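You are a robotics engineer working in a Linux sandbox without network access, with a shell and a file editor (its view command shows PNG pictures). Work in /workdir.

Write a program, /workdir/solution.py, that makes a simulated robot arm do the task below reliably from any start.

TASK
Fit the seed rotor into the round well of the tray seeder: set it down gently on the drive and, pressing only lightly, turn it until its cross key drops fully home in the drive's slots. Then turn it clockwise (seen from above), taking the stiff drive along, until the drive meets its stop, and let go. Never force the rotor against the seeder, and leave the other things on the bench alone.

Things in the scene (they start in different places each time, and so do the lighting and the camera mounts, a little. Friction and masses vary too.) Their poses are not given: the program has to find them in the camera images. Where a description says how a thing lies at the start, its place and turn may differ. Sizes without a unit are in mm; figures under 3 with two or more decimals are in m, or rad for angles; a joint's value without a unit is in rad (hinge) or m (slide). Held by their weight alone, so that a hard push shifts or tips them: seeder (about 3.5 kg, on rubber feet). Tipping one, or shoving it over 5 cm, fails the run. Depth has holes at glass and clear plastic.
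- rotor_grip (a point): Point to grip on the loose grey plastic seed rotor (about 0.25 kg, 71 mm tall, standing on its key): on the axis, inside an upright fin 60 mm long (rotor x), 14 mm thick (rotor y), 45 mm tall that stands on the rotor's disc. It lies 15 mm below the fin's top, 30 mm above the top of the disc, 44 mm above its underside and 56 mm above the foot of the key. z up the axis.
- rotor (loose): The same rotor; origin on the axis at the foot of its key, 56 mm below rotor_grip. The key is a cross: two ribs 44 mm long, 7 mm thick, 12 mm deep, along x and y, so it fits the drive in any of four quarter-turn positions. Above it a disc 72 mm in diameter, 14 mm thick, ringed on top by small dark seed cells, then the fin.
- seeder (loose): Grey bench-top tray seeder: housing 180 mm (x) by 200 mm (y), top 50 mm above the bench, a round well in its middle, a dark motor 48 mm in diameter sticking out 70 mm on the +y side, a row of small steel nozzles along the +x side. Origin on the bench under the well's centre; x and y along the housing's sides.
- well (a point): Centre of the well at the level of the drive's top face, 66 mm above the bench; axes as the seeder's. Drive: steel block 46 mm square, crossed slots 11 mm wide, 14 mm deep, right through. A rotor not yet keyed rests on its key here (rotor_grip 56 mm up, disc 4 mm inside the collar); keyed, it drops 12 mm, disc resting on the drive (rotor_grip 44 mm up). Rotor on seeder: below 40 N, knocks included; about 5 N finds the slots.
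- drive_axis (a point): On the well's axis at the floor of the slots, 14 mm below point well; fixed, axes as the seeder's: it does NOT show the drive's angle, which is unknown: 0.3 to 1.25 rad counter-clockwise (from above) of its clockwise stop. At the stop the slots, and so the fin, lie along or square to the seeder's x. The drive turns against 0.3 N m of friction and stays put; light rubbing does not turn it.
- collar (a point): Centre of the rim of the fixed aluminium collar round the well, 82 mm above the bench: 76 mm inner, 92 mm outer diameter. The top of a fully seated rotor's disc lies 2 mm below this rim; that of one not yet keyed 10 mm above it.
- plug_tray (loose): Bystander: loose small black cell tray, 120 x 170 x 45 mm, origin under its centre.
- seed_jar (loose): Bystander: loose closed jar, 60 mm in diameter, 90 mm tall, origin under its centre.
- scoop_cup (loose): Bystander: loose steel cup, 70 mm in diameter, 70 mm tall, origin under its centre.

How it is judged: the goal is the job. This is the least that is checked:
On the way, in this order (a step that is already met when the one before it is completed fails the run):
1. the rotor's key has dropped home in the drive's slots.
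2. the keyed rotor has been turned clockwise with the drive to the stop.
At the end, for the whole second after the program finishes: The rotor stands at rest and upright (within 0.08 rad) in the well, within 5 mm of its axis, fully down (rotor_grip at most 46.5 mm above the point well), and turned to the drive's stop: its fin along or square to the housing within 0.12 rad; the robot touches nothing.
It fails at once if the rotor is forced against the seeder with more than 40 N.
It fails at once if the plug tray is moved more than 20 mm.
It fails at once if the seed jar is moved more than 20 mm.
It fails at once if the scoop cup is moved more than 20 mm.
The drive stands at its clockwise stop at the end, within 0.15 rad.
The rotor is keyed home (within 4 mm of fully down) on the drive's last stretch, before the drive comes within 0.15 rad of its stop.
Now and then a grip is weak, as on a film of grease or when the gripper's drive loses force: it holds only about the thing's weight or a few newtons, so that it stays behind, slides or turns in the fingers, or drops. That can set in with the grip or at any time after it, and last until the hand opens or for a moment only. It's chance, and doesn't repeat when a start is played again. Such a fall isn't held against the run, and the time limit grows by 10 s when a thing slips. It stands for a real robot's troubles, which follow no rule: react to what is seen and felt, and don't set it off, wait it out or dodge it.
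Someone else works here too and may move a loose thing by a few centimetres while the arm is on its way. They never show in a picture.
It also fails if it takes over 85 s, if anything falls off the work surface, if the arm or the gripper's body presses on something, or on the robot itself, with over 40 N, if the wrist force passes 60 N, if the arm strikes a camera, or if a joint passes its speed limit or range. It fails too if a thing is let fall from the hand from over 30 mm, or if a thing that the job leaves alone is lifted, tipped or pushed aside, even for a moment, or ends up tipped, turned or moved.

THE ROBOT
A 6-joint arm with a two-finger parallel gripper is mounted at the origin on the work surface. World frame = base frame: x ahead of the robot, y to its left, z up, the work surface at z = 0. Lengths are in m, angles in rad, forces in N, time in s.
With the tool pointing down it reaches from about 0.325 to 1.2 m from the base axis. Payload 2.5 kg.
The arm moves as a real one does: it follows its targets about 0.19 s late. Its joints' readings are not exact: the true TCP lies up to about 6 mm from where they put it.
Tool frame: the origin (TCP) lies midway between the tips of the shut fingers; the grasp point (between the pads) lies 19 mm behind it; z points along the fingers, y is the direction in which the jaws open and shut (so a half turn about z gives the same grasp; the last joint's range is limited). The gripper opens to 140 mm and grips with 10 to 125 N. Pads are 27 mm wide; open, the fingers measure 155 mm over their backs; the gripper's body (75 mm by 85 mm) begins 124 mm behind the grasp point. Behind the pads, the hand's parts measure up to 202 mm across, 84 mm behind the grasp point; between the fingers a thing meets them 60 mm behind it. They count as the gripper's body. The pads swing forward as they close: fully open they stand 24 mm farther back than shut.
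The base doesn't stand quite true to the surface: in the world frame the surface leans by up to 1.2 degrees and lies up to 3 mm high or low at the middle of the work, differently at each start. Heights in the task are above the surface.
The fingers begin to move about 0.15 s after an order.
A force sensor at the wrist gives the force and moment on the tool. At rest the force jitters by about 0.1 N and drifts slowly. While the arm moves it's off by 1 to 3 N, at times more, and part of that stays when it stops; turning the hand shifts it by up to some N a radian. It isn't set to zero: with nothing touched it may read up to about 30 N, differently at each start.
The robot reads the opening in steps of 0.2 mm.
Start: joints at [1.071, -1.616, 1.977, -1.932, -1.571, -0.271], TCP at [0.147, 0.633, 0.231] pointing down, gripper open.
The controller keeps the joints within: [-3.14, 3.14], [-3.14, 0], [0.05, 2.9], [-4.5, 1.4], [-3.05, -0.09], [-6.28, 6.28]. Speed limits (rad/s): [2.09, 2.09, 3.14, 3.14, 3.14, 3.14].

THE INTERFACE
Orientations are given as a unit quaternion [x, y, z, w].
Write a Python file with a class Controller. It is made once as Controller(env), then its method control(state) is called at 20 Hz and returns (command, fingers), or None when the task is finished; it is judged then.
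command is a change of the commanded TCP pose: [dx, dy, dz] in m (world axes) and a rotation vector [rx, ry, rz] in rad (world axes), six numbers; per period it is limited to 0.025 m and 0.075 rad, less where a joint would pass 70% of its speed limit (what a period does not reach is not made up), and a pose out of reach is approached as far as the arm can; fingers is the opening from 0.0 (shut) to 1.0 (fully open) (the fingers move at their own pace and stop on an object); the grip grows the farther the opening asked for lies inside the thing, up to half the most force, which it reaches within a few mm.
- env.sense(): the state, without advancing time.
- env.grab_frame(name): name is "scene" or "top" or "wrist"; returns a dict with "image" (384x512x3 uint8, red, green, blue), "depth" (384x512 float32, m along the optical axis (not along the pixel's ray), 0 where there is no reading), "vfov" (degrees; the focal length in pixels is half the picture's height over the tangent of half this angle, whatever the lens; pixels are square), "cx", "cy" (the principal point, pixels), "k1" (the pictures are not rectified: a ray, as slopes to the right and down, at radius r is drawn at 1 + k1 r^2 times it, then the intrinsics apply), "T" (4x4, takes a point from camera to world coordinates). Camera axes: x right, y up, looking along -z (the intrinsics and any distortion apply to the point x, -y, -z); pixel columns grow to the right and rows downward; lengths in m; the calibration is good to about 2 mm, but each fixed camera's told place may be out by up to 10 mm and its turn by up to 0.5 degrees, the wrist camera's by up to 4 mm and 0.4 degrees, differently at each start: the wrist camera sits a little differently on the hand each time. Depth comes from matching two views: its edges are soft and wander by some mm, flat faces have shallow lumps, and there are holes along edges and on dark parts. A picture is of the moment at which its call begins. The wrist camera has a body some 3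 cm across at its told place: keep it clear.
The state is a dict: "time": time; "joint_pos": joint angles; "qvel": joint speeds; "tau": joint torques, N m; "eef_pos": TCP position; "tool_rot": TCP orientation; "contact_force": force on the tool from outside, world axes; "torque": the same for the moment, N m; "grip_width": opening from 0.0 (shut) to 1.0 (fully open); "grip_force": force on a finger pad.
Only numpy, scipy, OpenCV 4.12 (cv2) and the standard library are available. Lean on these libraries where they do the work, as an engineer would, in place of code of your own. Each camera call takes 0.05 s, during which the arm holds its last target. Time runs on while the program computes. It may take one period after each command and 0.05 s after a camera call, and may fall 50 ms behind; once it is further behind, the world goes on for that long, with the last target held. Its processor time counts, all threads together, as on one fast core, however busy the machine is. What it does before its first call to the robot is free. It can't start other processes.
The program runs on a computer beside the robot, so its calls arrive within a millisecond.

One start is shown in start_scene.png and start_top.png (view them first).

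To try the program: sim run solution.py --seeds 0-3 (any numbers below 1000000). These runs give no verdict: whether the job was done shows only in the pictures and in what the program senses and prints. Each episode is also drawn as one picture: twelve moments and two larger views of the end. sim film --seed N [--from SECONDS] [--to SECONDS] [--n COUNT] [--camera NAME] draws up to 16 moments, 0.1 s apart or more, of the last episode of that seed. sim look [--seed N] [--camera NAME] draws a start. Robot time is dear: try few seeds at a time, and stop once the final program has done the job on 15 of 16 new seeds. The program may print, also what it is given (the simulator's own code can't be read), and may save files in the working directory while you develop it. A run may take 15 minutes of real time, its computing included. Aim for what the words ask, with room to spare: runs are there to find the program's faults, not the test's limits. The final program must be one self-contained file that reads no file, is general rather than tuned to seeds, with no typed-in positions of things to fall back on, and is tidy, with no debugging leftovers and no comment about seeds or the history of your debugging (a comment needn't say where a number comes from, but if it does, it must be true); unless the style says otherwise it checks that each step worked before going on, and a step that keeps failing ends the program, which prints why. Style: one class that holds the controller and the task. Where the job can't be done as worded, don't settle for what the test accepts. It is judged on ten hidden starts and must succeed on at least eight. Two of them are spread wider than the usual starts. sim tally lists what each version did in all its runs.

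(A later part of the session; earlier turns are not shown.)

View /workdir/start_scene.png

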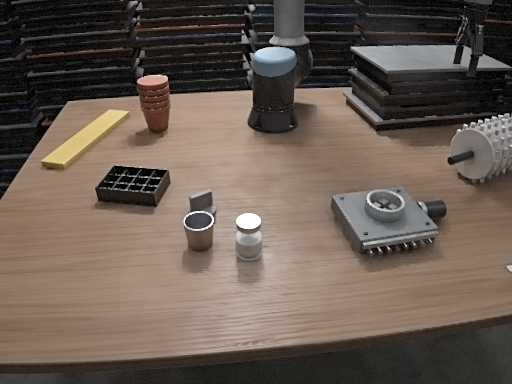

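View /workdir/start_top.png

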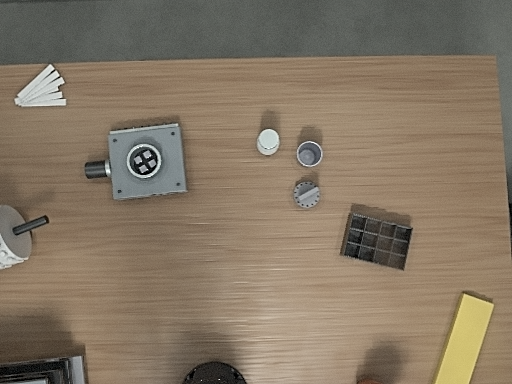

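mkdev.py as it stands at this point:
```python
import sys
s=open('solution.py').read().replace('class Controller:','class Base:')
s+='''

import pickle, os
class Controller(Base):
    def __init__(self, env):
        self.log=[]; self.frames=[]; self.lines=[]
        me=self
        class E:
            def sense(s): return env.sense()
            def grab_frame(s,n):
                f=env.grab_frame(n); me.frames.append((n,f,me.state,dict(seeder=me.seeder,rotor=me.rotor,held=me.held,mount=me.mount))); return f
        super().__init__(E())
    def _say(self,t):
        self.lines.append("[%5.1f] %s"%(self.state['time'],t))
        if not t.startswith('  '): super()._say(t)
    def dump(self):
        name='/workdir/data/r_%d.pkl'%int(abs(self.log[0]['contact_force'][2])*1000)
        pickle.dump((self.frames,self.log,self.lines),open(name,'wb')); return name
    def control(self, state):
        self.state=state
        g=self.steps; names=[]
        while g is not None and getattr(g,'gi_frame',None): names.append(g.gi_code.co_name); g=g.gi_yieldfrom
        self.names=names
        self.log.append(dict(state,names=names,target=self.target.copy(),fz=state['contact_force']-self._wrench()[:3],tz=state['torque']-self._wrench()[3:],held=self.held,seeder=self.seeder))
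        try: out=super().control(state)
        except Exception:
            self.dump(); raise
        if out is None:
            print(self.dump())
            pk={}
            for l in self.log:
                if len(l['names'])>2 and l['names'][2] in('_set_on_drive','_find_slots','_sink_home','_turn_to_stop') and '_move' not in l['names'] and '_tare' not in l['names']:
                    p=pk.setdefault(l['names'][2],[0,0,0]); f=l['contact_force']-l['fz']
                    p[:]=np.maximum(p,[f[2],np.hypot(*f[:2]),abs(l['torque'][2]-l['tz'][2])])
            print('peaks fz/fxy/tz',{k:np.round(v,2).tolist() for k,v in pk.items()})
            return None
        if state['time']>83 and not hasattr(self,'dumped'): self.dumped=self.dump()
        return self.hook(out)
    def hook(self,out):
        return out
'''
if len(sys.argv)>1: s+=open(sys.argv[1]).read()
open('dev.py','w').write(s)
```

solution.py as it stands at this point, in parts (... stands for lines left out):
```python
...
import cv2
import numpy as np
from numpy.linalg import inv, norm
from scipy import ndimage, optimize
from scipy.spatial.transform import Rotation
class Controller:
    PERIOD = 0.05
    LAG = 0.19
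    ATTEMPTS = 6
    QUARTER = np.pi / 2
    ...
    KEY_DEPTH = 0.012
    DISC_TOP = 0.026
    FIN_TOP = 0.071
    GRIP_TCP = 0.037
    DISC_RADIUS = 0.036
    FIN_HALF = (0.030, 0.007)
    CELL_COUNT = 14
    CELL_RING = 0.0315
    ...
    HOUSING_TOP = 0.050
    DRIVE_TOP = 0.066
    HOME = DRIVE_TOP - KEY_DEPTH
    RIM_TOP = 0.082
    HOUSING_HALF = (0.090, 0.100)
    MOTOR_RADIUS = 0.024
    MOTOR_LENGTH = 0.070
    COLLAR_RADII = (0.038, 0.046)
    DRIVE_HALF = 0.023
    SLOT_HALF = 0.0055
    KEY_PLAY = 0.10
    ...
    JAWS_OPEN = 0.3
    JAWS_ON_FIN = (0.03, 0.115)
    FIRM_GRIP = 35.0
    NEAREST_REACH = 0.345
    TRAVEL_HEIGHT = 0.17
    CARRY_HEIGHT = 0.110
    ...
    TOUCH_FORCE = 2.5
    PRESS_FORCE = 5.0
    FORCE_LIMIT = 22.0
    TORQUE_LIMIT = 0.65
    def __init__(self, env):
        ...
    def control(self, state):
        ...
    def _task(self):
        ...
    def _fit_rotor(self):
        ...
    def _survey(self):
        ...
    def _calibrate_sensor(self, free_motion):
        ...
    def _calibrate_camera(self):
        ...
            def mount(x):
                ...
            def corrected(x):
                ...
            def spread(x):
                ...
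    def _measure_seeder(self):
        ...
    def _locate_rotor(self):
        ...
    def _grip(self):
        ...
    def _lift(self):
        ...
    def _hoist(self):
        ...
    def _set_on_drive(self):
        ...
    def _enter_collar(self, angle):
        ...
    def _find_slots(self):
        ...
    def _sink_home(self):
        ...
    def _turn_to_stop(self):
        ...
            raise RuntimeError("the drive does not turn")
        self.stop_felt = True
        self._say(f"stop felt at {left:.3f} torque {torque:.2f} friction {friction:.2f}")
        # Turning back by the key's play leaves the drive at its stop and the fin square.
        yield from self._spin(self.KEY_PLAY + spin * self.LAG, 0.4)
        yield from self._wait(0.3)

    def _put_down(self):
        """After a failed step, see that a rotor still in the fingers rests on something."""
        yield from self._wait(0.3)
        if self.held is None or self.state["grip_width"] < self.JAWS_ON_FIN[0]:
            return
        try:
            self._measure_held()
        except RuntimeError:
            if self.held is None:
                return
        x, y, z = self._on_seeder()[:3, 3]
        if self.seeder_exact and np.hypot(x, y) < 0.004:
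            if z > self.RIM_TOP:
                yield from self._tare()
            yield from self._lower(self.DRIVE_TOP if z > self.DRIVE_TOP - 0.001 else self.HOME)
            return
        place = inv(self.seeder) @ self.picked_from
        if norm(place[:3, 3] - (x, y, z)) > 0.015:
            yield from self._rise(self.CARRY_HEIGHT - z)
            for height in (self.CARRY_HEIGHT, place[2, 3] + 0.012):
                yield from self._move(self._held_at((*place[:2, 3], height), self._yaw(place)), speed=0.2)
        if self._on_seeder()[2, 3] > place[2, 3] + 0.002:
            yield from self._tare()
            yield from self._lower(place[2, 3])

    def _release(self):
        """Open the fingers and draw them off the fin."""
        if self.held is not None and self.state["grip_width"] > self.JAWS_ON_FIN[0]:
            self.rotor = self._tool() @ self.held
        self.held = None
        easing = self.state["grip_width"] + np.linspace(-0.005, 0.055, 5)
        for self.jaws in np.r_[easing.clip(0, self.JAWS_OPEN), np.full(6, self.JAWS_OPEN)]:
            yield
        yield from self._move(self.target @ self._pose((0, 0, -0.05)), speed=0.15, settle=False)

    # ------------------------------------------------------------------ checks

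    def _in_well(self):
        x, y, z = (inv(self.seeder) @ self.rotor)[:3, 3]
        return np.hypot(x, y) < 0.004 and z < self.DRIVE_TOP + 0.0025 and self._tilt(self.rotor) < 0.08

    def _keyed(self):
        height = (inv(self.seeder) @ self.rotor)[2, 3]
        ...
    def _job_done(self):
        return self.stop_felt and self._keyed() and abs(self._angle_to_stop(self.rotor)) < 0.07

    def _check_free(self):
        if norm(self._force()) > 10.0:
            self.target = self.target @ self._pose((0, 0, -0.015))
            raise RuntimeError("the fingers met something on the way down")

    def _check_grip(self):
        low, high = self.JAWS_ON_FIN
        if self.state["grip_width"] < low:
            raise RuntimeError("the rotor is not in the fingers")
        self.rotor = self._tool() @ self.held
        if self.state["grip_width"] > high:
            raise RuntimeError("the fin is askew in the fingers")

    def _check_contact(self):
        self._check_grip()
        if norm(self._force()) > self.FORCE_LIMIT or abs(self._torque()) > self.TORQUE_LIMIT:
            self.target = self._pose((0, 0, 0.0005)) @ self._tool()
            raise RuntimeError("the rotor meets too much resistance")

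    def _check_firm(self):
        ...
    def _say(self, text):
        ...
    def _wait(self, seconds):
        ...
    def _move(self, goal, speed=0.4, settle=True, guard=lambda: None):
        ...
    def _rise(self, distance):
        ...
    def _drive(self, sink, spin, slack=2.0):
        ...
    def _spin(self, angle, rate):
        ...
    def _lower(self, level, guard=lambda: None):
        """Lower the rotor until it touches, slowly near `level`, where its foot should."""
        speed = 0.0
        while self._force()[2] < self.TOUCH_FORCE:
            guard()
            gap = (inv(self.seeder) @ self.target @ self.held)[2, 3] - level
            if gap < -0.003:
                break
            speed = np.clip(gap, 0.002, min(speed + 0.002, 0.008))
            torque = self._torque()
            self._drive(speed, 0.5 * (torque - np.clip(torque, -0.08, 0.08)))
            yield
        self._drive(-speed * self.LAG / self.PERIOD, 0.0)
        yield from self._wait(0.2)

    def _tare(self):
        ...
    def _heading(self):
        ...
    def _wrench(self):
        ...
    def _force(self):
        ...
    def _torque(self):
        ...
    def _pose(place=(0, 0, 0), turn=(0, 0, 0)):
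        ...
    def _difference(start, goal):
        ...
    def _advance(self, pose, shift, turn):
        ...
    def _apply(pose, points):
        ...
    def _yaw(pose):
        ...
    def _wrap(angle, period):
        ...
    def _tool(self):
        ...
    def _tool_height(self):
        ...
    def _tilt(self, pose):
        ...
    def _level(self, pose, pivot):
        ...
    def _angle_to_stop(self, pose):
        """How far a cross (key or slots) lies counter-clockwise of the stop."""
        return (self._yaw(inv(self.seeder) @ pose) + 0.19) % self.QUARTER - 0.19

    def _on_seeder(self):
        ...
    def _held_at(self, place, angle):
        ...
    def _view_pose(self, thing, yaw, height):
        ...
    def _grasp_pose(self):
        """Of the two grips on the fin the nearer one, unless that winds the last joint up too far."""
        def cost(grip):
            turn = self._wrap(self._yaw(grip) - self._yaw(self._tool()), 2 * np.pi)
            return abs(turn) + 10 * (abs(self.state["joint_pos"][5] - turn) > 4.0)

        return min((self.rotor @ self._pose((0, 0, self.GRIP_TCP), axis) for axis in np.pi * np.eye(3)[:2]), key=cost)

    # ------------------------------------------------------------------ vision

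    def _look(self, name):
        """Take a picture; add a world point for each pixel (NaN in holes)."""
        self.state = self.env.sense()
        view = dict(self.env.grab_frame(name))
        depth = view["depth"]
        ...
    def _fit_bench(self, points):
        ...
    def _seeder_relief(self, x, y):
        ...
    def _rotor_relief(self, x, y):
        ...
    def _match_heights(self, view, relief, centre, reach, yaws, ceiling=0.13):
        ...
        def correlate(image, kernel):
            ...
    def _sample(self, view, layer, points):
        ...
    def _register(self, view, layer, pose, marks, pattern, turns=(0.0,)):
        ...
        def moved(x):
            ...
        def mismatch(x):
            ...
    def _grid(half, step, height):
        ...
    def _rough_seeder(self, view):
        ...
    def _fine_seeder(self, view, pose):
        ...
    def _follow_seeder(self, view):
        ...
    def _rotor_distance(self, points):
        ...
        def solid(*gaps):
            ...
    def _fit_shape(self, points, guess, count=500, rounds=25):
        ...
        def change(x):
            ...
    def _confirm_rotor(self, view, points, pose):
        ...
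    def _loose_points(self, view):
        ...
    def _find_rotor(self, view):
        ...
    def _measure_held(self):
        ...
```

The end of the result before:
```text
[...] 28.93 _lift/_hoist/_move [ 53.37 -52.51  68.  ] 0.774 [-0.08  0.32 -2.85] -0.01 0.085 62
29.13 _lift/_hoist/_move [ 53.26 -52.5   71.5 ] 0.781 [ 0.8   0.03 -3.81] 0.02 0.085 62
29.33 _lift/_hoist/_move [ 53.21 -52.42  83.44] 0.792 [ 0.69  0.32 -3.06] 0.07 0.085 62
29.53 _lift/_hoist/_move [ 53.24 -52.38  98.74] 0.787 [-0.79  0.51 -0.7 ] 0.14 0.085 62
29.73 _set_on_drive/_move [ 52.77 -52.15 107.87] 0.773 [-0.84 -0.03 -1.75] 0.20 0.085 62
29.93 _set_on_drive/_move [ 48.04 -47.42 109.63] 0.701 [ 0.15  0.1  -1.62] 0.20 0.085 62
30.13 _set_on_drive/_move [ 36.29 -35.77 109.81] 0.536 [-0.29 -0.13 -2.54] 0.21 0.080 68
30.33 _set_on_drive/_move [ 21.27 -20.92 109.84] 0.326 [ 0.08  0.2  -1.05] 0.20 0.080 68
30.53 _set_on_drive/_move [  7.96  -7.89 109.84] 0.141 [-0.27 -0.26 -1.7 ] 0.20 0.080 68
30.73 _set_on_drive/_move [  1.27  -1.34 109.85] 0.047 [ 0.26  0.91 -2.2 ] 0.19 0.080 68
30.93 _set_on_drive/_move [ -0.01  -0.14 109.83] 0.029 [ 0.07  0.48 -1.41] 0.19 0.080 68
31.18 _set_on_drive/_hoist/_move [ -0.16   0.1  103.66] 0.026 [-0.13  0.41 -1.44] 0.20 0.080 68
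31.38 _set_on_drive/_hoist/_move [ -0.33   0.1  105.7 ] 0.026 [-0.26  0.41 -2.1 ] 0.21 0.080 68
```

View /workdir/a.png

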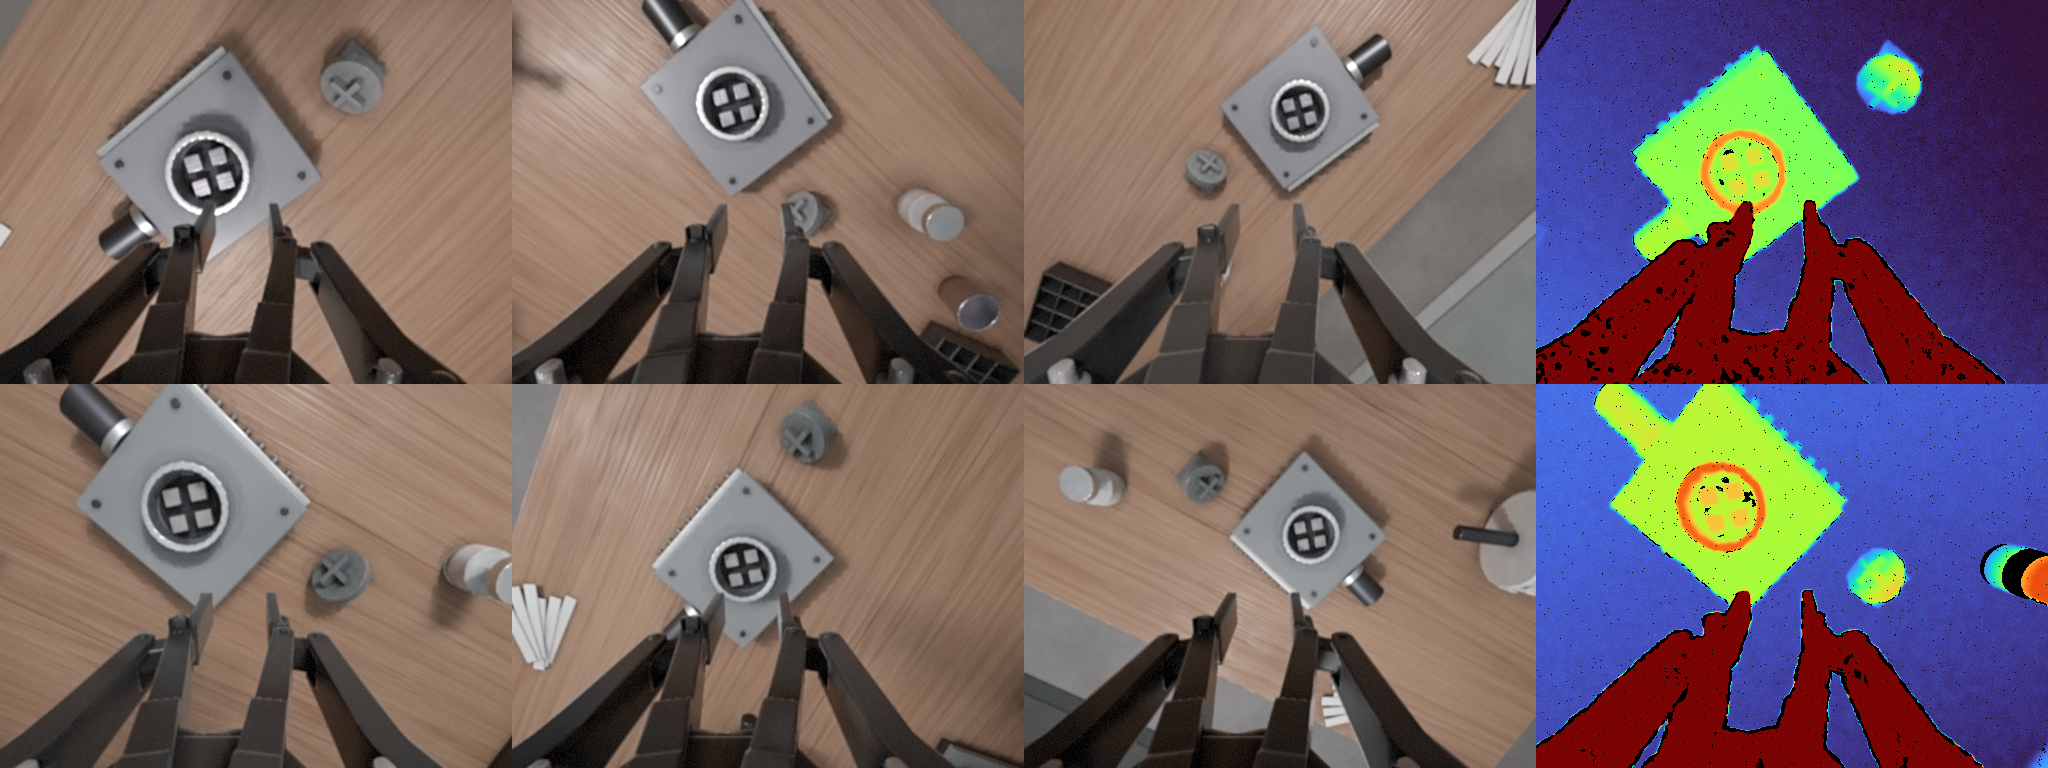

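```bash
cd /workdir; python3 - <<'E'
import pickle,glob
for p in glob.glob('data/r_*'):
    fr,log,lines=pickle.load(open(p,'rb'))
    print([l[8:] for l in lines if 'survey' in l],'cells min',min(float(l.split()[l.split().index('cells:')+1]) for l in lines if 'cells:' in l), 'q6 %.1f %.1f'%(min(l['joint_pos'][5] for l in log),max(l['joint_pos'][5] for l in log)))
E
cp solution.py verbose.py; cat solution.py
```

```text
['  survey seeder 0.0108', '  survey rotor 0.0057'] cells min 0.84 q6 -1.5 3.7
['  survey seeder 0.0111', '  survey rotor 0.0091'] cells min 0.86 q6 -2.9 2.7
['  survey seeder 0.0103', '  survey rotor 0.0095'] cells min 0.86 q6 -3.0 0.8
['  survey seeder 0.0109', '  survey rotor 0.0080'] cells min 0.85 q6 -1.4 2.8
['  survey seeder 0.0113', '  survey rotor 0.0072'] cells min 0.76 q6 -3.1 1.6
['  survey seeder 0.0118', '  survey rotor 0.0062'] cells min 0.71 q6 -3.0 0.2
['  survey seeder 0.0104', '  survey rotor 0.0074'] cells min 0.8 q6 -1.8 1.6
['  survey seeder 0.0100', '  survey rotor 0.0076'] cells min 0.79 q6 -1.5 2.0
"""Fit the seed rotor into the tray seeder and turn the drive to its stop.

Poses are 4x4 matrices; lengths are in m, angles in rad, forces in N. Motions
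are generators that set the target pose and yield once per control period. A
step whose check fails raises RuntimeError: the hand then puts the rotor down,
looks at it afresh and carries on from what it sees.
"""
import cv2
import numpy as np
from numpy.linalg import inv, norm
from scipy import ndimage, optimize
from scipy.spatial.transform import Rotation


class Controller:
    PERIOD = 0.05
    LAG = 0.19
    ATTEMPTS = 6
    QUARTER = np.pi / 2

    # Rotor: heights above the foot of its key, and half sizes.
    KEY_DEPTH = 0.012
    DISC_TOP = 0.026
    FIN_TOP = 0.071
    GRIP_TCP = 0.037
    DISC_RADIUS = 0.036
    FIN_HALF = (0.030, 0.007)
    CELL_COUNT = 14
    CELL_RING = 0.0315

    # Seeder: heights above the bench, and half sizes.
    HOUSING_TOP = 0.050
    DRIVE_TOP = 0.066
    HOME = DRIVE_TOP - KEY_DEPTH
    RIM_TOP = 0.082
    HOUSING_HALF = (0.090, 0.100)
    MOTOR_RADIUS = 0.024
    MOTOR_LENGTH = 0.070
    COLLAR_RADII = (0.038, 0.046)
    DRIVE_HALF = 0.023
    SLOT_HALF = 0.0055
    KEY_PLAY = 0.10

    # Hand.
    JAWS_OPEN = 0.3
    JAWS_ON_FIN = (0.03, 0.115)
    FIRM_GRIP = 35.0
    NEAREST_REACH = 0.345
    TRAVEL_HEIGHT = 0.17
    CARRY_HEIGHT = 0.110

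    # Contact.
    TOUCH_FORCE = 2.5
    PRESS_FORCE = 5.0
    FORCE_LIMIT = 22.0
    TORQUE_LIMIT = 0.65

    def __init__(self, env):
        self.env = env
        self.state = env.sense()
        self.target = self._tool()
        self.commanded = self._tool()
        self.jaws = 1.0
        self.rays = {}
        self.mount = np.eye(4)      # correction to the wrist camera's told place, tool frame
        self.seeder = None
        self.seeder_exact = False   # False until the drive has been measured where it now stands
        self.slot_angle = None      # counter-clockwise of the stop
        self.rotor = None           # where it was last seen or felt
        self.held = None            # the rotor in the tool frame
        self.picked_from = None     # where it stood when it was gripped
        self.stop_felt = False
        self.sensor_swing = np.zeros((2, 6))    # share of the wrench that goes with the hand's heading
        self.sensor_zero = np.zeros(6)
        self.steps = self._task()

    def control(self, state):
        self.state = state
        try:
            next(self.steps)
        except StopIteration:
            return None
        except RuntimeError as why:
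            self._say(f"giving up: {why}")
            return None
        shift, turn = self._difference(self.commanded, self.target)
        share = 1 / max(1.0, norm(shift) / 0.024, norm(turn) / 0.072)
        self.commanded = self._advance(self.commanded, share * shift, share * turn)
        return share * np.r_[shift, turn], self.jaws

    # ---------------------------------------------------------------- the task

    def _task(self):
        self._survey()
        yield from self._rise(0.1)
        yield from self._calibrate_sensor(self._calibrate_camera())
        for attempt in range(self.ATTEMPTS + 1):
            yield from self._locate_rotor()
            if self._job_done():
                self._say("done: the rotor is home and the drive is at its stop")
                return
            if attempt == self.ATTEMPTS:
                raise RuntimeError("the rotor is not fitted after all attempts")
            try:
                yield from self._fit_rotor()
            except RuntimeError as why:
                self._say(f"attempt {attempt + 1} broken off: {why}")
                yield from self._put_down()
            yield from self._release()

    def _fit_rotor(self):
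        """Grip the rotor and do whatever part of the job remains."""
        in_well, keyed = self._in_well(), self._keyed()
        yield from self._grip()
        if not in_well:
            yield from self._lift()
            yield from self._set_on_drive()
        if not keyed:
            yield from self._find_slots()
            yield from self._sink_home()
        yield from self._turn_to_stop()

    def _survey(self):
        """Find the seeder and the rotor roughly, with the top camera."""
        view = self._look("top")
        yaws = np.arange(30) * np.pi / 15
        self.seeder, misfit = self._match_heights(view, self._seeder_relief, view["centre"], 0.6, yaws)
        self._say(f"  survey seeder {misfit:.4f}")
        if misfit > 0.02:
            raise RuntimeError("the top camera shows no seeder")
        self.rotor, misfit = self._match_heights(view, self._rotor_relief, view["centre"], 0.6, yaws[:15])
        self._say(f"  survey rotor {misfit:.4f}")
        if misfit > 0.014:
            raise RuntimeError("the top camera shows no rotor")

    def _calibrate_sensor(self, free_motion):
        """While a motion turns the empty hand, learn how the force sensor's zero goes with it."""
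        rows, readings = [], []
        for _ in free_motion:
            rows.append(np.r_[self._heading(), 1.0])
            readings.append(self._wrench())
            yield
        self.sensor_swing = np.linalg.lstsq(rows, readings, rcond=None)[0][:2]

    def _calibrate_camera(self):
        """Measure the seeder from three sides; what turns with the hand is camera mount error."""
        yaw = self._yaw(self.target) + self.QUARTER
        above = self._view_pose(self.seeder, yaw, self.target[2, 3])
        yield from self._move(above, settle=False)
        self.jaws = self.JAWS_OPEN
        for sense in (-1, 1, -1):
            tools, seen = [], []
            for turn in (0, sense * self.QUARTER, sense * self.QUARTER):
                yaw += turn
                yield from self._move(self._view_pose(self.seeder, yaw, 0.125))
                yield from self._measure_seeder()
                tools.append(self._tool())
                seen.append(inv(tools[-1]) @ self.seeder)

            def mount(x):
                return self._pose((x[0], x[1], 0), (x[2], x[3], 0))

            def corrected(x):
                return np.array([t @ mount(x) @ s for t, s in zip(tools, seen)])

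            def spread(x):
                poses = corrected(x)
                marks = np.c_[poses[:, :3, 3] + self.DRIVE_TOP * poses[:, :3, 2], 0.1 * poses[:, :3, 2]]
                return (marks - marks.mean(0)).ravel()

            fit = optimize.least_squares(spread, np.zeros(4))
            self._say(f"mount {np.round(fit.x * 1000, 2)} spread {np.abs(fit.fun).max() * 1000:.2f}")
            if np.abs(fit.fun).max() < 0.0015:
                poses = corrected(fit.x)
                self.mount = mount(fit.x)
                self.seeder = self._pose(poses[:, :3, 3].mean(0),
                                         Rotation.from_matrix(poses[:, :3, :3]).mean().as_rotvec())
                return
        raise RuntimeError("the views of the seeder do not agree")

    def _measure_seeder(self):
        """With the well in view, update the seeder's pose and the angle of the slots."""
        for _ in range(3):
            view = self._look("wrist")
            rough = self._rough_seeder(view)
            if rough is not None:
                self.seeder = rough
                found = self._fine_seeder(view, rough)
                if found is not None:
                    self.seeder, self.slot_angle = found
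                    self.seeder_exact = True
                    self._say(f"  seeder {np.round(self.seeder[:3, 3] * 1000, 1)} yaw {self._yaw(self.seeder):.3f} slots {self.slot_angle:.3f}")
                    return
            yield from self._move(self._view_pose(self.seeder, self._yaw(self.target), self._tool_height()))
        raise RuntimeError("the wrist camera cannot make out the seeder's drive")

    def _locate_rotor(self):
        """Find the rotor with the wrist camera, looking wider if it is not where expected."""
        yaw = self._yaw(self._grasp_pose())
        unwind = np.copysign(self.QUARTER, self.state["joint_pos"][5])
        yield from self._rise(self.TRAVEL_HEIGHT - self._tool_height())
        for look, height in enumerate((self.TRAVEL_HEIGHT, 0.25, 0.33)):
            yield from self._move(self._view_pose(self.rotor, yaw + look * unwind, height))
            view = self._look("wrist")
            if norm(self.rotor[:2, 3] - self.seeder[:2, 3]) < 0.08:
                self._follow_seeder(view)
            rotor = self._find_rotor(view)
            if rotor is not None:
                self.rotor = rotor
                self._say(f"rotor on seeder {np.round((inv(self.seeder) @ rotor)[:3, 3] * 1000, 1)} angle {self._angle_to_stop(rotor):.3f} tilt {self._tilt(rotor):.3f}")
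                return
        raise RuntimeError("the rotor is not to be seen standing anywhere near")

    def _grip(self):
        """Line up over the fin, make sure that it is still there, go down and close on it."""
        for _ in range(3):
            yield from self._move(self._grasp_pose() @ self._pose((0, 0, -0.06)), speed=0.2)
            expected = self.rotor
            rotor = self._find_rotor(self._look("wrist"))
            if rotor is None:
                raise RuntimeError("the rotor is not under the hand")
            self.rotor = rotor
            if norm(rotor[:3, 3] - expected[:3, 3]) < 0.004:
                break
        else:
            raise RuntimeError("the rotor does not stay in place")
        yield from self._tare()
        yield from self._move(self._grasp_pose(), speed=0.07, guard=self._check_free)
        yield from self._tare()
        for self.jaws in np.r_[np.linspace(0.16, 0.08, 8), np.zeros(8)]:
            yield
        self.picked_from = self.rotor
        self.held = inv(self._tool()) @ self.rotor
        self._check_grip()
        self._measure_held()

    def _lift(self):
        """Raise the rotor a little to see that it comes along, then up to carrying height."""
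        yield from self._move(self._pose(0.01 * self.seeder[:3, 2]) @ self.target,
                              speed=0.04, guard=self._check_firm)
        if self._measure_held() > 0.003:
            raise RuntimeError("the rotor slid in the fingers on lifting")
        yield from self._hoist()

    def _hoist(self):
        x, y, z = self._on_seeder()[:3, 3]
        pose = self._held_at((x, y, max(z, self.CARRY_HEIGHT)), self._yaw(self._on_seeder()))
        yield from self._move(pose, speed=0.2, settle=False, guard=self._check_grip)

    def _set_on_drive(self):
        """Rest the key on the drive, a little clockwise of the slots."""
        for _ in range(4):
            angle = self._yaw(self._on_seeder())
            angle += self._wrap(self.slot_angle - 0.28 - angle, self.QUARTER)
            yield from self._move(self._held_at((0, 0, self.CARRY_HEIGHT), angle),
                                  speed=0.22, guard=self._check_contact)
            if self._measure_held() > 0.003:
                self._say("the rotor has shifted in the fingers: lining it up again")
                yield from self._hoist()
                continue
            self._follow_seeder(self._look("wrist"))
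            if self.seeder_exact:
                yield from self._enter_collar(angle)
                if self._in_well():
                    return
                yield from self._hoist()
            self._say("the well is not where it was: measuring it again")
            yield from self._move(self._view_pose(self.seeder, self._yaw(self.target), self._tool_height()),
                                  speed=0.2, guard=self._check_contact)
            yield from self._measure_seeder()
        raise RuntimeError("the disc does not go into the collar")

    def _enter_collar(self, angle):
        yield from self._move(self._held_at((0, 0, self.RIM_TOP + 0.002), angle),
                              speed=0.08, guard=self._check_contact)
        if self._measure_held() > 0.001:
            height = max(self._on_seeder()[2, 3], self.DRIVE_TOP + 0.007)
            yield from self._move(self._held_at((0, 0, height), angle), speed=0.02, guard=self._check_contact)
        yield from self._tare()
        yield from self._lower(self.DRIVE_TOP, self._check_contact)
        self._measure_held()
        self._say(f"set down {(self._on_seeder()[2, 3] - self.DRIVE_TOP) * 1000:.1f} mm above the drive")

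    def _find_slots(self):
        """Press lightly and turn counter-clockwise, away from the stop, until the key falls in."""
        start = min(self._on_seeder()[2, 3], self.DRIVE_TOP + 0.001)
        if start < self.DRIVE_TOP - 0.002:
            return
        for _ in range(int(10 / self.PERIOD)):
            self._check_firm()
            press = self._force()[2]
            if press < 0.2 * self.PRESS_FORCE and self._on_seeder()[2, 3] < start - 0.001:
                self._say(f"slots found at {self._angle_to_stop(self.rotor):.3f}")
                return
            to_slots = self._wrap(self.slot_angle - self._yaw(self._on_seeder()), self.QUARTER)
            if press < 0.2 * self.PRESS_FORCE:
                sink, spin = 0.0015, 0.08
            else:
                sink, spin = 1.5e-4 * (self.PRESS_FORCE - press), 0.35 if not -0.1 < to_slots < 0.3 else 0.12
            if self._on_seeder()[2, 3] < start - 0.003:
                raise RuntimeError("the rotor slides in the fingers when pressed")
            self._drive(sink, spin if abs(self._torque()) < 0.18 else 0.0)
            yield
        raise RuntimeError("the key does not find the slots")

    def _sink_home(self):
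        """Follow the key down the slots until the disc rests on the drive."""
        for wiggle in (0.0, 0.04, -0.08):
            yield from self._spin(wiggle, 0.1)
            yield from self._lower(self.HOME, self._check_contact)
            slid = self._measure_held()
            self._say(f"sunk to {(self._on_seeder()[2, 3] - self.HOME) * 1000:.1f} mm above home")
            if slid > 0.003:
                raise RuntimeError("the rotor slides in the fingers when pressed")
            if self._keyed():
                return
        raise RuntimeError("the key has not dropped home")

    def _turn_to_stop(self):
        """Turn clockwise until the torque rises above the drive's friction."""
        self._drive(-0.0005 / self.PERIOD, 0.0)
        yield from self._wait(0.2)
< truncated lines 331-619 >
...)[0]
            keep = np.abs(rows @ plane - points[:, 2]) < tolerance
        return self._pose((0, 0, c), (b, -a, 0)), points[keep].mean(0)

    def _seeder_relief(self, x, y):
        """Heights of the seeder seen from above, and where they count."""
        margin = np.maximum(np.abs(x) - self.HOUSING_HALF[0], np.abs(y) - self.HOUSING_HALF[1])
        radius = np.hypot(x, y)
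        motor = (np.abs(x) < self.MOTOR_RADIUS) & (y > 0) & (y < self.HOUSING_HALF[1] + self.MOTOR_LENGTH)
        heights = np.select([radius < self.COLLAR_RADII[0], radius < self.COLLAR_RADII[1], (margin < 0) | motor],
                            [0.06, self.RIM_TOP, self.HOUSING_TOP])
        return heights, (margin < 0.02) | motor

    def _rotor_relief(self, x, y):
        """Heights of the standing rotor seen from above, and where they count."""
        fin = (np.abs(x) < self.FIN_HALF[0]) & (np.abs(y) < self.FIN_HALF[1])
        radius = np.hypot(x, y)
        return np.select([fin, radius < self.DISC_RADIUS], [self.FIN_TOP, self.DISC_TOP]), radius < 0.048

    def _match_heights(self, view, relief, centre, reach, yaws, ceiling=0.13):
        """Best place and turn for a relief within `reach` of `centre`, and the rms misfit."""
        cell = 0.004
        size = int(2 * reach / cell)
        corner = centre[:2] - reach
        points = self._apply(inv(view["bench"]), view["points"].reshape(-1, 3))
        points = points[(points[:, 2] > -0.03) & (points[:, 2] < ceiling)]
        cells = np.round((points[:, :2] - corner) / cell).astype(int)
        inside = ((cells >= 0) & (cells < size)).all(1)
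        heights = np.full((size, size), -1.0)
        np.maximum.at(heights, tuple(cells[inside].T), points[inside, 2])
        known = (heights > -1).astype(np.float32)
        heights = np.maximum(heights, 0).astype(np.float32)

        def correlate(image, kernel):
            return cv2.filter2D(image, -1, kernel.astype(np.float32), borderType=cv2.BORDER_CONSTANT)

        x, y = np.mgrid[-44:45, -44:45] * cell
        best = (np.inf, None, None)
        for yaw in yaws:
            model, counts = relief(x * np.cos(yaw) + y * np.sin(yaw), y * np.cos(yaw) - x * np.sin(yaw))
            model = cv2.GaussianBlur(model, (0, 0), 1.0)
            cover = correlate(known, counts) / counts.sum()
            squares = (correlate(heights ** 2, counts) - 2 * correlate(heights, model * counts)
                       + correlate(known, model ** 2 * counts)) / counts.sum()
            misfit = np.where(cover > 0.4, squares / np.maximum(cover, 0.4) + (1 - cover) * 0.01 ** 2, 1.0)
            at = np.unravel_index(misfit.argmin(), misfit.shape)
            if misfit[at] < best[0]:
                best = (misfit[at], corner + cell * np.array(at), yaw)
        misfit, place, yaw = best
        return view["bench"] @ self._pose((*place, 0), (0, 0, yaw)), np.sqrt(max(misfit, 0))

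    def _sample(self, view, layer, points):
        """Values of an image-sized layer where world points are drawn (NaN outside)."""
        local = self._apply(inv(view["T"]), points)
        slopes = local[:, :2] / local[:, 2:] * (-1, 1)
        pixels = slopes * view["focal"] * (1 + view["k1"] * (slopes ** 2).sum(1, keepdims=True))
        rows_columns = (pixels + (view["cx"], view["cy"])).T[::-1]
        return ndimage.map_coordinates(layer, rows_columns, order=1, cval=np.nan)

    def _register(self, view, layer, pose, marks, pattern, turns=(0.0,)):
        """Shift and turn a pose in its plane until the layer best shows the pattern at the marks."""
        def moved(x):
            return pose @ self._pose((x[0], x[1], 0), (0, 0, x[2]))

        def mismatch(x):
            values = self._sample(view, layer, self._apply(moved(x), marks))
            seen = np.isfinite(values)
            if seen.mean() < 0.25 or np.ptp(values[seen]) == 0:
                return 1.0
            return -np.corrcoef(values[seen], pattern[seen])[0, 1]

        start = np.array(min(((0, 0, turn) for turn in turns), key=mismatch))
        simplex = start + np.r_[np.zeros((1, 3)), np.diag((0.0015, 0.0015, 0.04))]
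        fit = optimize.minimize(mismatch, start, method="Nelder-Mead",
                                options={"initial_simplex": simplex, "xatol": 2e-4, "fatol": 1e-4, "maxfev": 120})
        return moved(fit.x), -fit.fun

    @staticmethod
    def _grid(half, step, height):
        ticks = np.arange(-round(half / step), round(half / step) + 1) * step
        x, y = (axis.ravel() for axis in np.meshgrid(ticks, ticks))
        return x, y, np.c_[x, y, np.full(len(x), height)]

    def _rough_seeder(self, view):
        """The seeder's pose from the depth picture of its housing and collar, or None."""
        yaws = self._yaw(self.seeder) + np.linspace(-0.45, 0.45, 7)
        pose, misfit = self._match_heights(view, self._seeder_relief, self.seeder[:3, 3], 0.24, yaws, 0.088)
        x, y, z = np.moveaxis(self._apply(inv(pose), view["points"]), -1, 0)
        deck = (np.hypot(x, y) > 0.055) & (np.hypot(x, y) < 0.085) & (np.abs(z - self.HOUSING_TOP) < 0.008)
        if deck.sum() < 200:
            return None
        rise = np.median(z[deck]) - self.HOUSING_TOP
        pose, z = pose @ self._pose((0, 0, rise)), z - rise
        z[z > self.RIM_TOP + 0.006] = np.nan

        x, y, marks = self._grid(0.056, 0.002, self.RIM_TOP)
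        off_rim = np.abs(np.hypot(x, y) - np.mean(self.COLLAR_RADII))
        ring = off_rim < 0.012
        layer = np.clip(z, self.RIM_TOP - 0.012, self.RIM_TOP - 0.002)
        collar, collar_score = self._register(view, layer, pose, marks[ring],
                                              np.tanh((0.004 - off_rim[ring]) / 0.002))
        pose[:3, 3] = collar[:3, 3]

        x, y, marks = self._grid(0.116, 0.003, self.HOUSING_TOP)
        margin = np.maximum(np.abs(x) - self.HOUSING_HALF[0], np.abs(y) - self.HOUSING_HALF[1])
        edge = np.abs(margin) < 0.015
        layer = np.clip(z, self.HOUSING_TOP - 0.006, self.HOUSING_TOP - 0.002)
        outline, outline_score = self._register(view, layer, pose, marks[edge], np.tanh(-margin[edge] / 0.002),
                                                np.linspace(-0.2, 0.2, 9))
        self._say(f"  rough: misfit {misfit:.4f} collar {collar_score:.2f} outline {outline_score:.2f} rise {rise * 1000:.1f}")
        outline[:3, 3] = collar[:3, 3]
        return outline if min(collar_score, outline_score) > 0.6 else None

    def _fine_seeder(self, view, pose):
        """The seeder's pose centred on the drive's four lands, and the slots' angle; or None."""
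        x, y, marks = self._grid(0.026, 0.001, self.DRIVE_TOP)
        middle, half = (self.DRIVE_HALF + self.SLOT_HALF) / 2, (self.DRIVE_HALF - self.SLOT_HALF) / 2
        margin = np.maximum(np.abs(np.abs(x) - middle), np.abs(np.abs(y) - middle)) - half
        inside = np.hypot(x, y) < 0.03
        marks, lands = marks[inside], np.tanh(-margin[inside] / 0.001)
        heights = self._apply(inv(pose), view["points"])[..., 2]
        layer = np.clip(np.nan_to_num(heights), self.DRIVE_TOP - 0.014, self.DRIVE_TOP)
        drive, score = self._register(view, layer, pose, marks, lands, np.arange(0, self.QUARTER, 0.1))
        sharp, sharp_score = self._register(view, view["grey"], drive, marks, lands)
        self._say(f"  fine: depth {score:.2f} grey {sharp_score:.2f} {np.round((inv(pose) @ drive)[:2, 3] * 1000, 1)} {np.round((inv(pose) @ sharp)[:2, 3] * 1000, 1)}")
        if sharp_score > 0.7:
            drive = sharp
        elif score < 0.65:
            return None
        local = inv(pose) @ drive
        return pose @ self._pose(local[:3, 3]), self._yaw(local) % self.QUARTER

    def _follow_seeder(self, view):
        """Check that the seeder stands where it did; if not, take its new rough pose."""
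        pose = self._rough_seeder(view)
        if pose is None:
            self.seeder_exact = False
            return
        change = inv(self.seeder) @ pose
        self._say(f"  seeder change {np.round(change[:3, 3] * 1000, 1)} {self._yaw(change):.3f}")
        if norm(change[:2, 3]) > 0.003 or abs(self._yaw(change)) > 0.04:
            self.seeder = self.seeder @ self._pose(change[:3, 3] * (1, 1, 0), (0, 0, self._yaw(change)))
            self.seeder_exact = False

    def _rotor_distance(self, points):
        """Signed distance from points in the rotor's frame to its disc and fin."""
        def solid(*gaps):
            gaps = np.array(gaps)
            return norm(np.maximum(gaps, 0), axis=0) + np.minimum(gaps.max(0), 0)

        x, y, z = points.T
        disc = solid(np.hypot(x, y) - self.DISC_RADIUS, np.maximum(self.KEY_DEPTH - z, z - self.DISC_TOP))
        fin = solid(np.abs(x) - self.FIN_HALF[0], np.abs(y) - self.FIN_HALF[1],
                    np.maximum(self.KEY_DEPTH - z, z - self.FIN_TOP))
        return np.minimum(disc, fin)

    def _fit_shape(self, points, guess, count=500, rounds=25):
        """Fit the rotor's shape to points; give the pose and the robust cost of the fit."""
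        pivot = self._pose((0, 0, self.DISC_TOP))
        local = self._apply(inv(guess @ pivot), points[::max(1, len(points) // count)])

        def change(x):
            return self._pose(x[:3], x[3:])

        fit = optimize.least_squares(lambda x: self._rotor_distance(self._apply(pivot @ change(x), local)),
                                     np.zeros(6), loss="cauchy", f_scale=0.0015,
                                     x_scale=np.repeat((0.01, 0.3), 3), max_nfev=rounds, ftol=1e-4)
        return guess @ pivot @ inv(change(fit.x)) @ inv(pivot), fit.cost / len(local)

    def _confirm_rotor(self, view, points, pose):
        """The pose centred on the ring of seed cells, or None if the points are no rotor."""
        local = self._apply(inv(pose), points)
        local = local[(np.hypot(*local[:, :2].T) < 0.042) & (np.abs(local[:, 2] - 0.045) < 0.035)]
        fits = np.abs(self._rotor_distance(local)) < 0.003
        on_disc = fits & (np.abs(local[:, 2] - self.DISC_TOP) < 0.003)
        on_fin = fits & (local[:, 2] > self.DISC_TOP + 0.015)
        self._say(f"  shape: disc {on_disc.sum()} fin {on_fin.sum()} share {fits.sum() / max(len(fits), 1):.2f} tilt {self._tilt(pose):.3f}")
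        if on_disc.sum() < 300 or on_fin.sum() < 50 or fits.mean() < 0.8:
            return None
        if self._tilt(pose) < 0.04:
            pose = self._level(pose, self.DISC_TOP)

        x, y, marks = self._grid(0.036, 0.0008, self.DISC_TOP)
        ring = np.abs(np.hypot(x, y) - self.CELL_RING) < 0.004
        pitch = 2 * np.pi / self.CELL_COUNT
        along = self.CELL_RING * (np.arctan2(y, x) % pitch - pitch / 2)
        cells = np.exp(-(along ** 2 + (np.hypot(x, y) - self.CELL_RING) ** 2) / (2 * 0.0017 ** 2))
        dark = cv2.morphologyEx(np.log(view["grey"] + 10), cv2.MORPH_BLACKHAT, np.ones((9, 9), np.uint8))
        heights = self._sample(view, self._apply(inv(pose), view["points"])[..., 2], self._apply(pose, marks))
        ring &= ~(heights > self.DISC_TOP + 0.005)
        sharp, score = self._register(view, dark, pose, marks[ring], cells[ring], (-0.06, 0, 0.06))
        shift = inv(pose) @ sharp
        self._say(f"  cells: {score:.2f} shift {np.round(shift[:2, 3] * 1000, 1)} {self._yaw(shift):.3f}")
        return sharp if score > 0.45 and norm(shift[:2, 3]) < 0.003 else pose

    def _loose_points(self, view):
        """Mask of the pixels that show neither bench, nor seeder, nor hand."""
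        above = self._apply(inv(view["bench"]), view["points"])[..., 2] > 0.008
        x, y, z = np.moveaxis(self._apply(inv(self.seeder), view["points"]), -1, 0)
        radius = np.hypot(x, y)
        housing = (np.abs(x) < self.HOUSING_HALF[0] + 0.006) & (np.abs(y) < self.HOUSING_HALF[1] + 0.006)
        seeder = ((housing & (z < self.HOUSING_TOP + 0.006))
                  | ((radius < self.COLLAR_RADII[1] + 0.005) & (z < self.DRIVE_TOP + 0.005))
                  | ((np.abs(radius - np.mean(self.COLLAR_RADII)) < 0.008) & (z < self.RIM_TOP + 0.004)))
        x, _, z = np.moveaxis(self._apply(inv(view["tool"]), view["points"]), -1, 0)
        hand = (z < -0.045) | ((z < 0.006) & (np.abs(x) < 0.019))
        return above & ~seeder & ~hand

    def _find_rotor(self, view):
        """Pose of a rotor that stands or leans free near its last known place, or None."""
        loose = self._loose_points(view)
        _, labels, stats, _ = cv2.connectedComponentsWithStats(
            cv2.morphologyEx(loose.astype(np.uint8), cv2.MORPH_OPEN, np.ones((3, 3), np.uint8)))
        blobs = [view["points"][labels == k] for k in range(1, len(stats)) if stats[k, cv2.CC_STAT_AREA] > 400]
        blobs.sort(key=lambda blob: norm(np.median(blob, axis=0)[:2] - self.rotor[:2, 3]))
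        upright = [(0, 0, 0)]
        leaning = [(0.6 * np.cos(a), 0.6 * np.sin(a), 0) for a in np.arange(6) * np.pi / 3]
        for leans in (upright, leaning):
            for blob in blobs[:3]:
                middle = np.r_[blob[:, :2].mean(0), np.percentile(blob[:, 2], 95) - 0.03]
                guesses = [self._pose(middle, lean) @ self._pose((0, 0, 0.03 - self.FIN_TOP), (0, 0, yaw))
                           for lean in leans for yaw in np.arange(4) * np.pi / 4]
                pose, _ = min((self._fit_shape(blob, guess, 120, 12) for guess in guesses), key=lambda fit: fit[1])
                pose = self._confirm_rotor(view, view["points"][loose], self._fit_shape(blob, pose)[0])
                if pose is not None:
                    return pose
        return None

    def _measure_held(self):
        """Update how the rotor sits in the fingers; give how far it has shifted."""
        view = self._look("wrist")
        expected = view["tool"] @ self.held
        points = view["points"][self._loose_points(view)]
        local = self._apply(inv(expected), points)
        near = (np.hypot(*local[:, :2].T) < 0.048) & (local[:, 2] > -0.012)
        if near.sum() < 400:
            self.held = None
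            raise RuntimeError("the rotor is gone from the hand")
        guess = expected @ self._pose((0, 0, np.percentile(local[near, 2], 35) - self.DISC_TOP))
        pose = self._confirm_rotor(view, points, self._fit_shape(points[near], guess)[0])
        if pose is None:
            raise RuntimeError("the camera cannot make out the rotor in the hand")
        self.held = seen = inv(view["tool"]) @ pose
        if abs(seen[1, 3]) < 0.0025 and norm(seen[::2, 1]) < 0.06:
            # Lying flat between the pads, the fin is centred more exactly than the camera can tell.
            across = np.array([0, np.sign(seen[1, 1]), 0])
            axis = seen[:3, 2] * (1, 0, 1) / norm(seen[::2, 2])
            self.held = self._pose(seen[:3, 3] * (1, 0, 1))
            self.held[:3, :3] = np.c_[np.cross(across, axis), across, axis]
        self.rotor = view["tool"] @ self.held
        self._say(f"  held {np.round(seen[:3, 3] * 1000, 1)} yaw {self._yaw(seen):.3f}")
        return norm(self.rotor[:3, 3] - expected[:3, 3])
```

```bash
cd /workdir; python3 - <<'E'
import re
s=open('solution.py').read()
def rep(a,b):
    global s
    assert s.count(a)==1,(s.count(a),a); s=s.replace(a,b)
def between(a,b,new):
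    global s
    i=s.index(a); j=s.index(b,i); s=s[:i]+new+s[j:]
s=re.sub(r'(?m)^ *self\._say\(f"(  |mount|rotor on|set down|slots found|sunk|stop felt).*\n','',s)
rep("import cv2\n","from contextlib import suppress\n\nimport cv2\n")
rep("    KEY_PLAY = 0.10\n","    KEY_PLAY = 0.10     # turn of the key from the middle of a slot to its wall\n")
rep("    # Hand.\n","    # Hand: jaw openings as a share of full, pad force, and heights above the bench.\n")
rep('''        self._survey()
''','''        self._survey()
''')
rep('''        yaw = self._yaw(self._grasp_pose())
        unwind = np.copysign(self.QUARTER, self.state["joint_pos"][5])
''','''        wound = self.state["joint_pos"][5]
        turn = self._wrap(self._yaw(self.rotor) - self._yaw(self.target), np.pi)
        if abs(wound - turn) > max(3.0, abs(wound) + 0.2):
            turn -= np.copysign(np.pi, turn)    # the other grip leaves the last joint more room
        yaw = self._yaw(self.target) + turn
        unwind = np.copysign(self.QUARTER, wound - turn)
''')
rep('"the rotor is not to be seen standing anywhere near"','"no standing rotor is in sight; it may have toppled"')
between('        """Of the two grips on the fin the nearer one, unless',"    # ------------------------------------------------------------------ vision",'''        """Of the two grips on the fin, the one nearer to how the hand is turned."""
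        grips = [self.rotor @ self._pose((0, 0, self.GRIP_TCP), axis) for axis in np.pi * np.eye(3)[:2]]
        return max(grips, key=lambda grip: grip[:3, 0] @ self.target[:3, 0])

''')
between("    def _put_down","        self.held = None\n        easing",'''    def _put_down(self):
        """After a failed step, rest a rotor that is still held: in the well, or where it came from."""
        yield from self._wait(0.3)
        if not self._holding():
            return
        with suppress(RuntimeError):
            self._measure_held()
        x, y, z = self._on_seeder()[:3, 3]
        if self.seeder_exact and np.hypot(x, y) < 0.004:
            if z > self.RIM_TOP:
                yield from self._tare()
            yield from self._lower(self.DRIVE_TOP if z > self.DRIVE_TOP - 0.001 else self.HOME)
            return
        try:
            yield from self._take_back()
        except RuntimeError:
            if self._holding():
                raise

    def _take_back(self):
        place = inv(self.seeder) @ self.picked_from
        x, y, z = place[:3, 3]
        if norm(self._on_seeder()[:3, 3] - (x, y, z)) > 0.015:
            yield from self._rise(self.CARRY_HEIGHT - self._on_seeder()[2, 3])
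            for height in (self.CARRY_HEIGHT, z + 0.012):
                yield from self._move(self._held_at((x, y, height), self._yaw(place)),
                                      speed=0.2, guard=self._check_holding)
            with suppress(RuntimeError):
                self._measure_held()
        if self._on_seeder()[2, 3] > z + 0.002:
            yield from self._tare()
            yield from self._lower(z, self._check_holding)

    def _release(self):
        """Open the fingers and draw them off the fin."""
        if self._holding():
            self.rotor = self._tool() @ self.held
''')
between("    def _check_grip","    def _check_contact",'''    def _check_holding(self):
        if not self._holding():
            raise RuntimeError("the rotor is not in the fingers")
        self.rotor = self._tool() @ self.held

    def _check_grip(self):
        self._check_holding()
        if self.state["grip_width"] > self.JAWS_ON_FIN[1]:
            raise RuntimeError("the fin is askew in the fingers")

''')
rep("    def _in_well(self):",'''    def _holding(self):
        return self.held is not None and self.state["grip_width"] > self.JAWS_ON_FIN[0]

    def _in_well(self):''')
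rep('''            self.held = None
            raise RuntimeError("the rotor is gone from the hand")''','''            raise RuntimeError("the camera shows no rotor in the hand")''')
rep('''    def _hoist(self):
''','''    def _hoist(self):
        """Bring the rotor upright at carrying height."""
''')
rep('''    def _enter_collar(self, angle):
''','''    def _enter_collar(self, angle):
        """Go down to the rim, centre the rotor once more, then feel for the drive."""
''')
rep('''            to_slots = self._wrap(self.slot_angle - self._yaw(self._on_seeder()), self.QUARTER)
            if press < 0.2 * self.PRESS_FORCE:
                sink, spin = 0.0015, 0.08
            else:
                sink, spin = 1.5e-4 * (self.PRESS_FORCE - press), 0.35 if not -0.1 < to_slots < 0.3 else 0.12
            if self._on_seeder()[2, 3] < start - 0.003:
                raise RuntimeError("the rotor slides in the fingers when pressed")
''','''            if sunk > 0.003:
                raise RuntimeError("the rotor slides in the fingers when pressed")
            if unsupported:
                sink, spin = 0.0015, 0.08
            else:
                to_slots = self._wrap(self.slot_angle - self._yaw(self._on_seeder()), self.QUARTER)
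                sink = 1.5e-4 * (self.PRESS_FORCE - press)
                spin = 0.12 if -0.1 < to_slots < 0.3 else 0.35
''')
rep('''            if press < 0.2 * self.PRESS_FORCE and self._on_seeder()[2, 3] < start - 0.001:
''','''            sunk = start - self._on_seeder()[2, 3]
            unsupported = press < 0.2 * self.PRESS_FORCE
            if unsupported and sunk > 0.001:
''')
rep('''        self._drive(-0.0005 / self.PERIOD, 0.0)
''','''        self._drive(-0.0005 / self.PERIOD, 0.0)     # lift the disc just clear so that it does not rub
''')
rep('''        self._drive(-speed * self.LAG / self.PERIOD, 0.0)
''','''        self._drive(-speed * self.LAG / self.PERIOD, 0.0)     # take back what the arm has yet to follow
''')
rep("pose, misfit = self._match_heights(view, self._seeder_relief, self.seeder","pose, _ = self._match_heights(view, self._seeder_relief, self.seeder")
between("            def mount(x):","                return\n        raise RuntimeError(\"the views",'''            mount, poses, spread = self._fit_mount(np.array(tools), np.array(seen))
            if spread < 0.0015:
                self.mount = mount
                self.seeder = self._pose(poses[:, :3, 3].mean(0),
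                                         Rotation.from_matrix(poses[:, :3, :3]).mean().as_rotvec())
''')
s=s.replace("                seen.append(inv(tools[-1]) @ self.seeder)\n\n","                seen.append(inv(tools[-1]) @ self.seeder)\n")
rep("    def _seeder_relief(",'''    def _fit_mount(self, tools, seen):
        """The mount correction that makes sightings of the seeder (tool frame) agree best.

        Gives the correction, the corrected world poses and their largest disagreement.
        """
        def mount(x):
            return self._pose((x[0], x[1], 0), (x[2], x[3], 0))

        def spread(x):
            poses = tools @ mount(x) @ seen
            marks = np.c_[poses[:, :3, 3] + self.DRIVE_TOP * poses[:, :3, 2], 0.1 * poses[:, :3, 2]]
            return (marks - marks.mean(0)).ravel()

        fit = optimize.least_squares(spread, np.zeros(4))
        return mount(fit.x), tools @ mount(fit.x) @ seen, np.abs(fit.fun).max()

    def _seeder_relief(''')
rep('''        """How far a cross (key or slots) lies counter-clockwise of the stop."""''','''        """How far the rotor's key lies counter-clockwise of the stop."""''')
open('solution.py','w').write(s)
d=open('mkdev.py').read()
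d=d.replace("            print(self.dump())\n","            print(self.dump(),'final',((inv(self.seeder)@self.rotor)[:3,3]*1000).round(1),'angle %.3f tilt %.3f'%(self._angle_to_stop(self.rotor),self._tilt(self.rotor)),'min pad force held %.0f'%min([l['grip_force'] for l in self.log if l['held'] is not None] or [0]))\n")
open('mkdev.py','w').write(d)
E
cat > hook3.py <<'E'
    fired=None; count=0
    def hook(self,out):
        key=int(abs(self.log[0]['contact_force'][2])*1000); t=self.state['time']
        phase,delay={22254:('_hoist',1),5739:('_turn_to_stop',35),19107:('_find_slots',15),654:('_hoist',1),4723:('_enter_collar',30)}[key]
        if self.fired is None and phase in self.names:
            self.count+=1
            if self.count>=delay:
                self.fired=t; self._say('INJECT in '+phase)
                if key==22254: self.seeder=self.seeder@self._pose((0.028,-0.02,0),(0,0,0.15))
                if key==654: self.seeder=self.seeder@self._pose((0.002,0.0018,0))
        if self.fired is not None and key in(5739,19107) and not hasattr(self,'over'):
            if out[1]>0.11: self.over=1
            else: return out[0],0.1
        if self.fired is not None and key==4723 and t<self.fired+0.3: return out[0],0.106
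        return out
E
python3 mkdev.py hook3.py; sim run dev.py --seeds 0-4
```

```text
seed 0: ran (42.36 s, 1.31 s of it while the program computed)
  peaks (forces smoothed over 0.04 s; joint_speed as a share of its limit): {'wrist_N': 4.78, 'joint_speed': 0.48}
  printed:
    [ 17.9 s] INJECT in _hoist
    [ 20.6 s] the well is not where it was: measuring it again
    [ 40.9 s] done: the rotor is home and the drive is at its stop
    /workdir/data/r_22254.pkl final [-0.1 -0.1 54. ] angle -0.003 tilt 0.000 min pad force held 61
    peaks fz/fxy/tz {'_set_on_drive': [3.7, 1.44, 0.03], '_find_slots': [4.06, 0.61, 0.02], '_sink_home': [3.76, 1.16, 0.02], '_turn_to_stop': [1.33, 1.63, 0.46]}
seed 1: ran (75.82 s, 1.47 s of it while the program computed)
  peaks (forces smoothed over 0.04 s; joint_speed as a share of its limit): {'wrist_N': 6.54, 'joint_speed': 0.57}
  printed:
    [ 17.6 s] attempt 1 broken off: the grip has gone weak
    [ 42.0 s] INJECT in _turn_to_stop
    [ 42.2 s] attempt 2 broken off: the grip has gone weak
    [ 49.8 s] attempt 3 broken off: the grip has gone weak
    [ 58.5 s] attempt 4 broken off: the grip has gone weak
    [ 74.3 s] done: the rotor is home and the drive is at its stop
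    /workdir/data/r_5739.pkl final [ 0.  -0.3 54. ] angle -0.007 tilt 0.000 min pad force held 1
    peaks fz/fxy/tz {'_set_on_drive': [3.68, 1.21, 0.02], '_find_slots': [4.11, 0.98, 0.02], '_sink_home': [4.43, 1.16, 0.03], '_turn_to_stop': [2.77, 3.33, 0.42]}
seed 2: ran (47.43 s, 1.28 s of it while the program computed)
  peaks (forces smoothed over 0.04 s; joint_speed as a share of its limit): {'wrist_N': 4.43, 'joint_speed': 0.55}; upsets: ['rotor was moved 19 mm at 12.4 s']
  printed:
    [ 26.6 s] INJECT in _find_slots
    [ 26.8 s] attempt 1 broken off: the grip has gone weak
    [ 45.9 s] done: the rotor is home and the drive is at its stop
    /workdir/data/r_19107.pkl final [-0.6  0.2 54.1] angle -0.007 tilt 0.000 min pad force held 0
    peaks fz/fxy/tz {'_set_on_drive': [4.23, 1.33, 0.02], '_find_slots': [4.09, 1.78, 0.03], '_sink_home': [4.37, 1.31, 0.02], '_turn_to_stop': [0.1, 3.1, 0.45]}
seed 3: ran (48.93 s, 1.38 s of it while the program computed)
  peaks (forces smoothed over 0.04 s; joint_speed as a share of its limit): {'wrist_N': 5.01, 'joint_speed': 0.54}; upsets: ['rotor was moved 25 mm at 11.9 s']
  printed:
    [ 17.9 s] INJECT in _hoist
    [ 21.2 s] the rotor has shifted in the fingers: lining it up again
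    [ 25.6 s] the well is not where it was: measuring it again
    [ 47.4 s] done: the rotor is home and the drive is at its stop
    /workdir/data/r_654.pkl final [-0.5  0.  54. ] angle -0.016 tilt 0.000 min pad force held 39
    peaks fz/fxy/tz {'_set_on_drive': [5.37, 1.41, 0.04], '_find_slots': [3.92, 0.99, 0.02], '_sink_home': [3.65, 0.83, 0.02], '_turn_to_stop': [1.77, 2.28, 0.47]}
seed 4: ran (44.68 s, 1.18 s of it while the program computed)
  peaks (forces smoothed over 0.04 s; joint_speed as a share of its limit): {'wrist_N': 9.65, 'joint_speed': 0.52}
  printed:
    [ 22.6 s] INJECT in _enter_collar
    [ 23.0 s] attempt 1 broken off: the grip has gone weak
    [ 43.2 s] done: the rotor is home and the drive is at its stop
    /workdir/data/r_4723.pkl final [-1.2  1.1 54.2] angle -0.002 tilt 0.000 min pad force held 0
    peaks fz/fxy/tz {'_set_on_drive': [3.45, 0.7, 0.02], '_find_slots': [4.19, 1.59, 0.06], '_sink_home': [4.67, 1.96, 0.02], '_turn_to_stop': [0.76, 8.55, 0.47]}
seed 0 drawn, picture: /workdir/pics/film_35_0.png
seed 1 drawn, picture: /workdir/pics/film_35_1.png
seed 2 drawn, picture: /workdir/pics/film_35_2.png
seed 3 drawn, picture: /workdir/pics/film_35_3.png
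seed 4 drawn, picture: /workdir/pics/film_35_4.png
5 run
```

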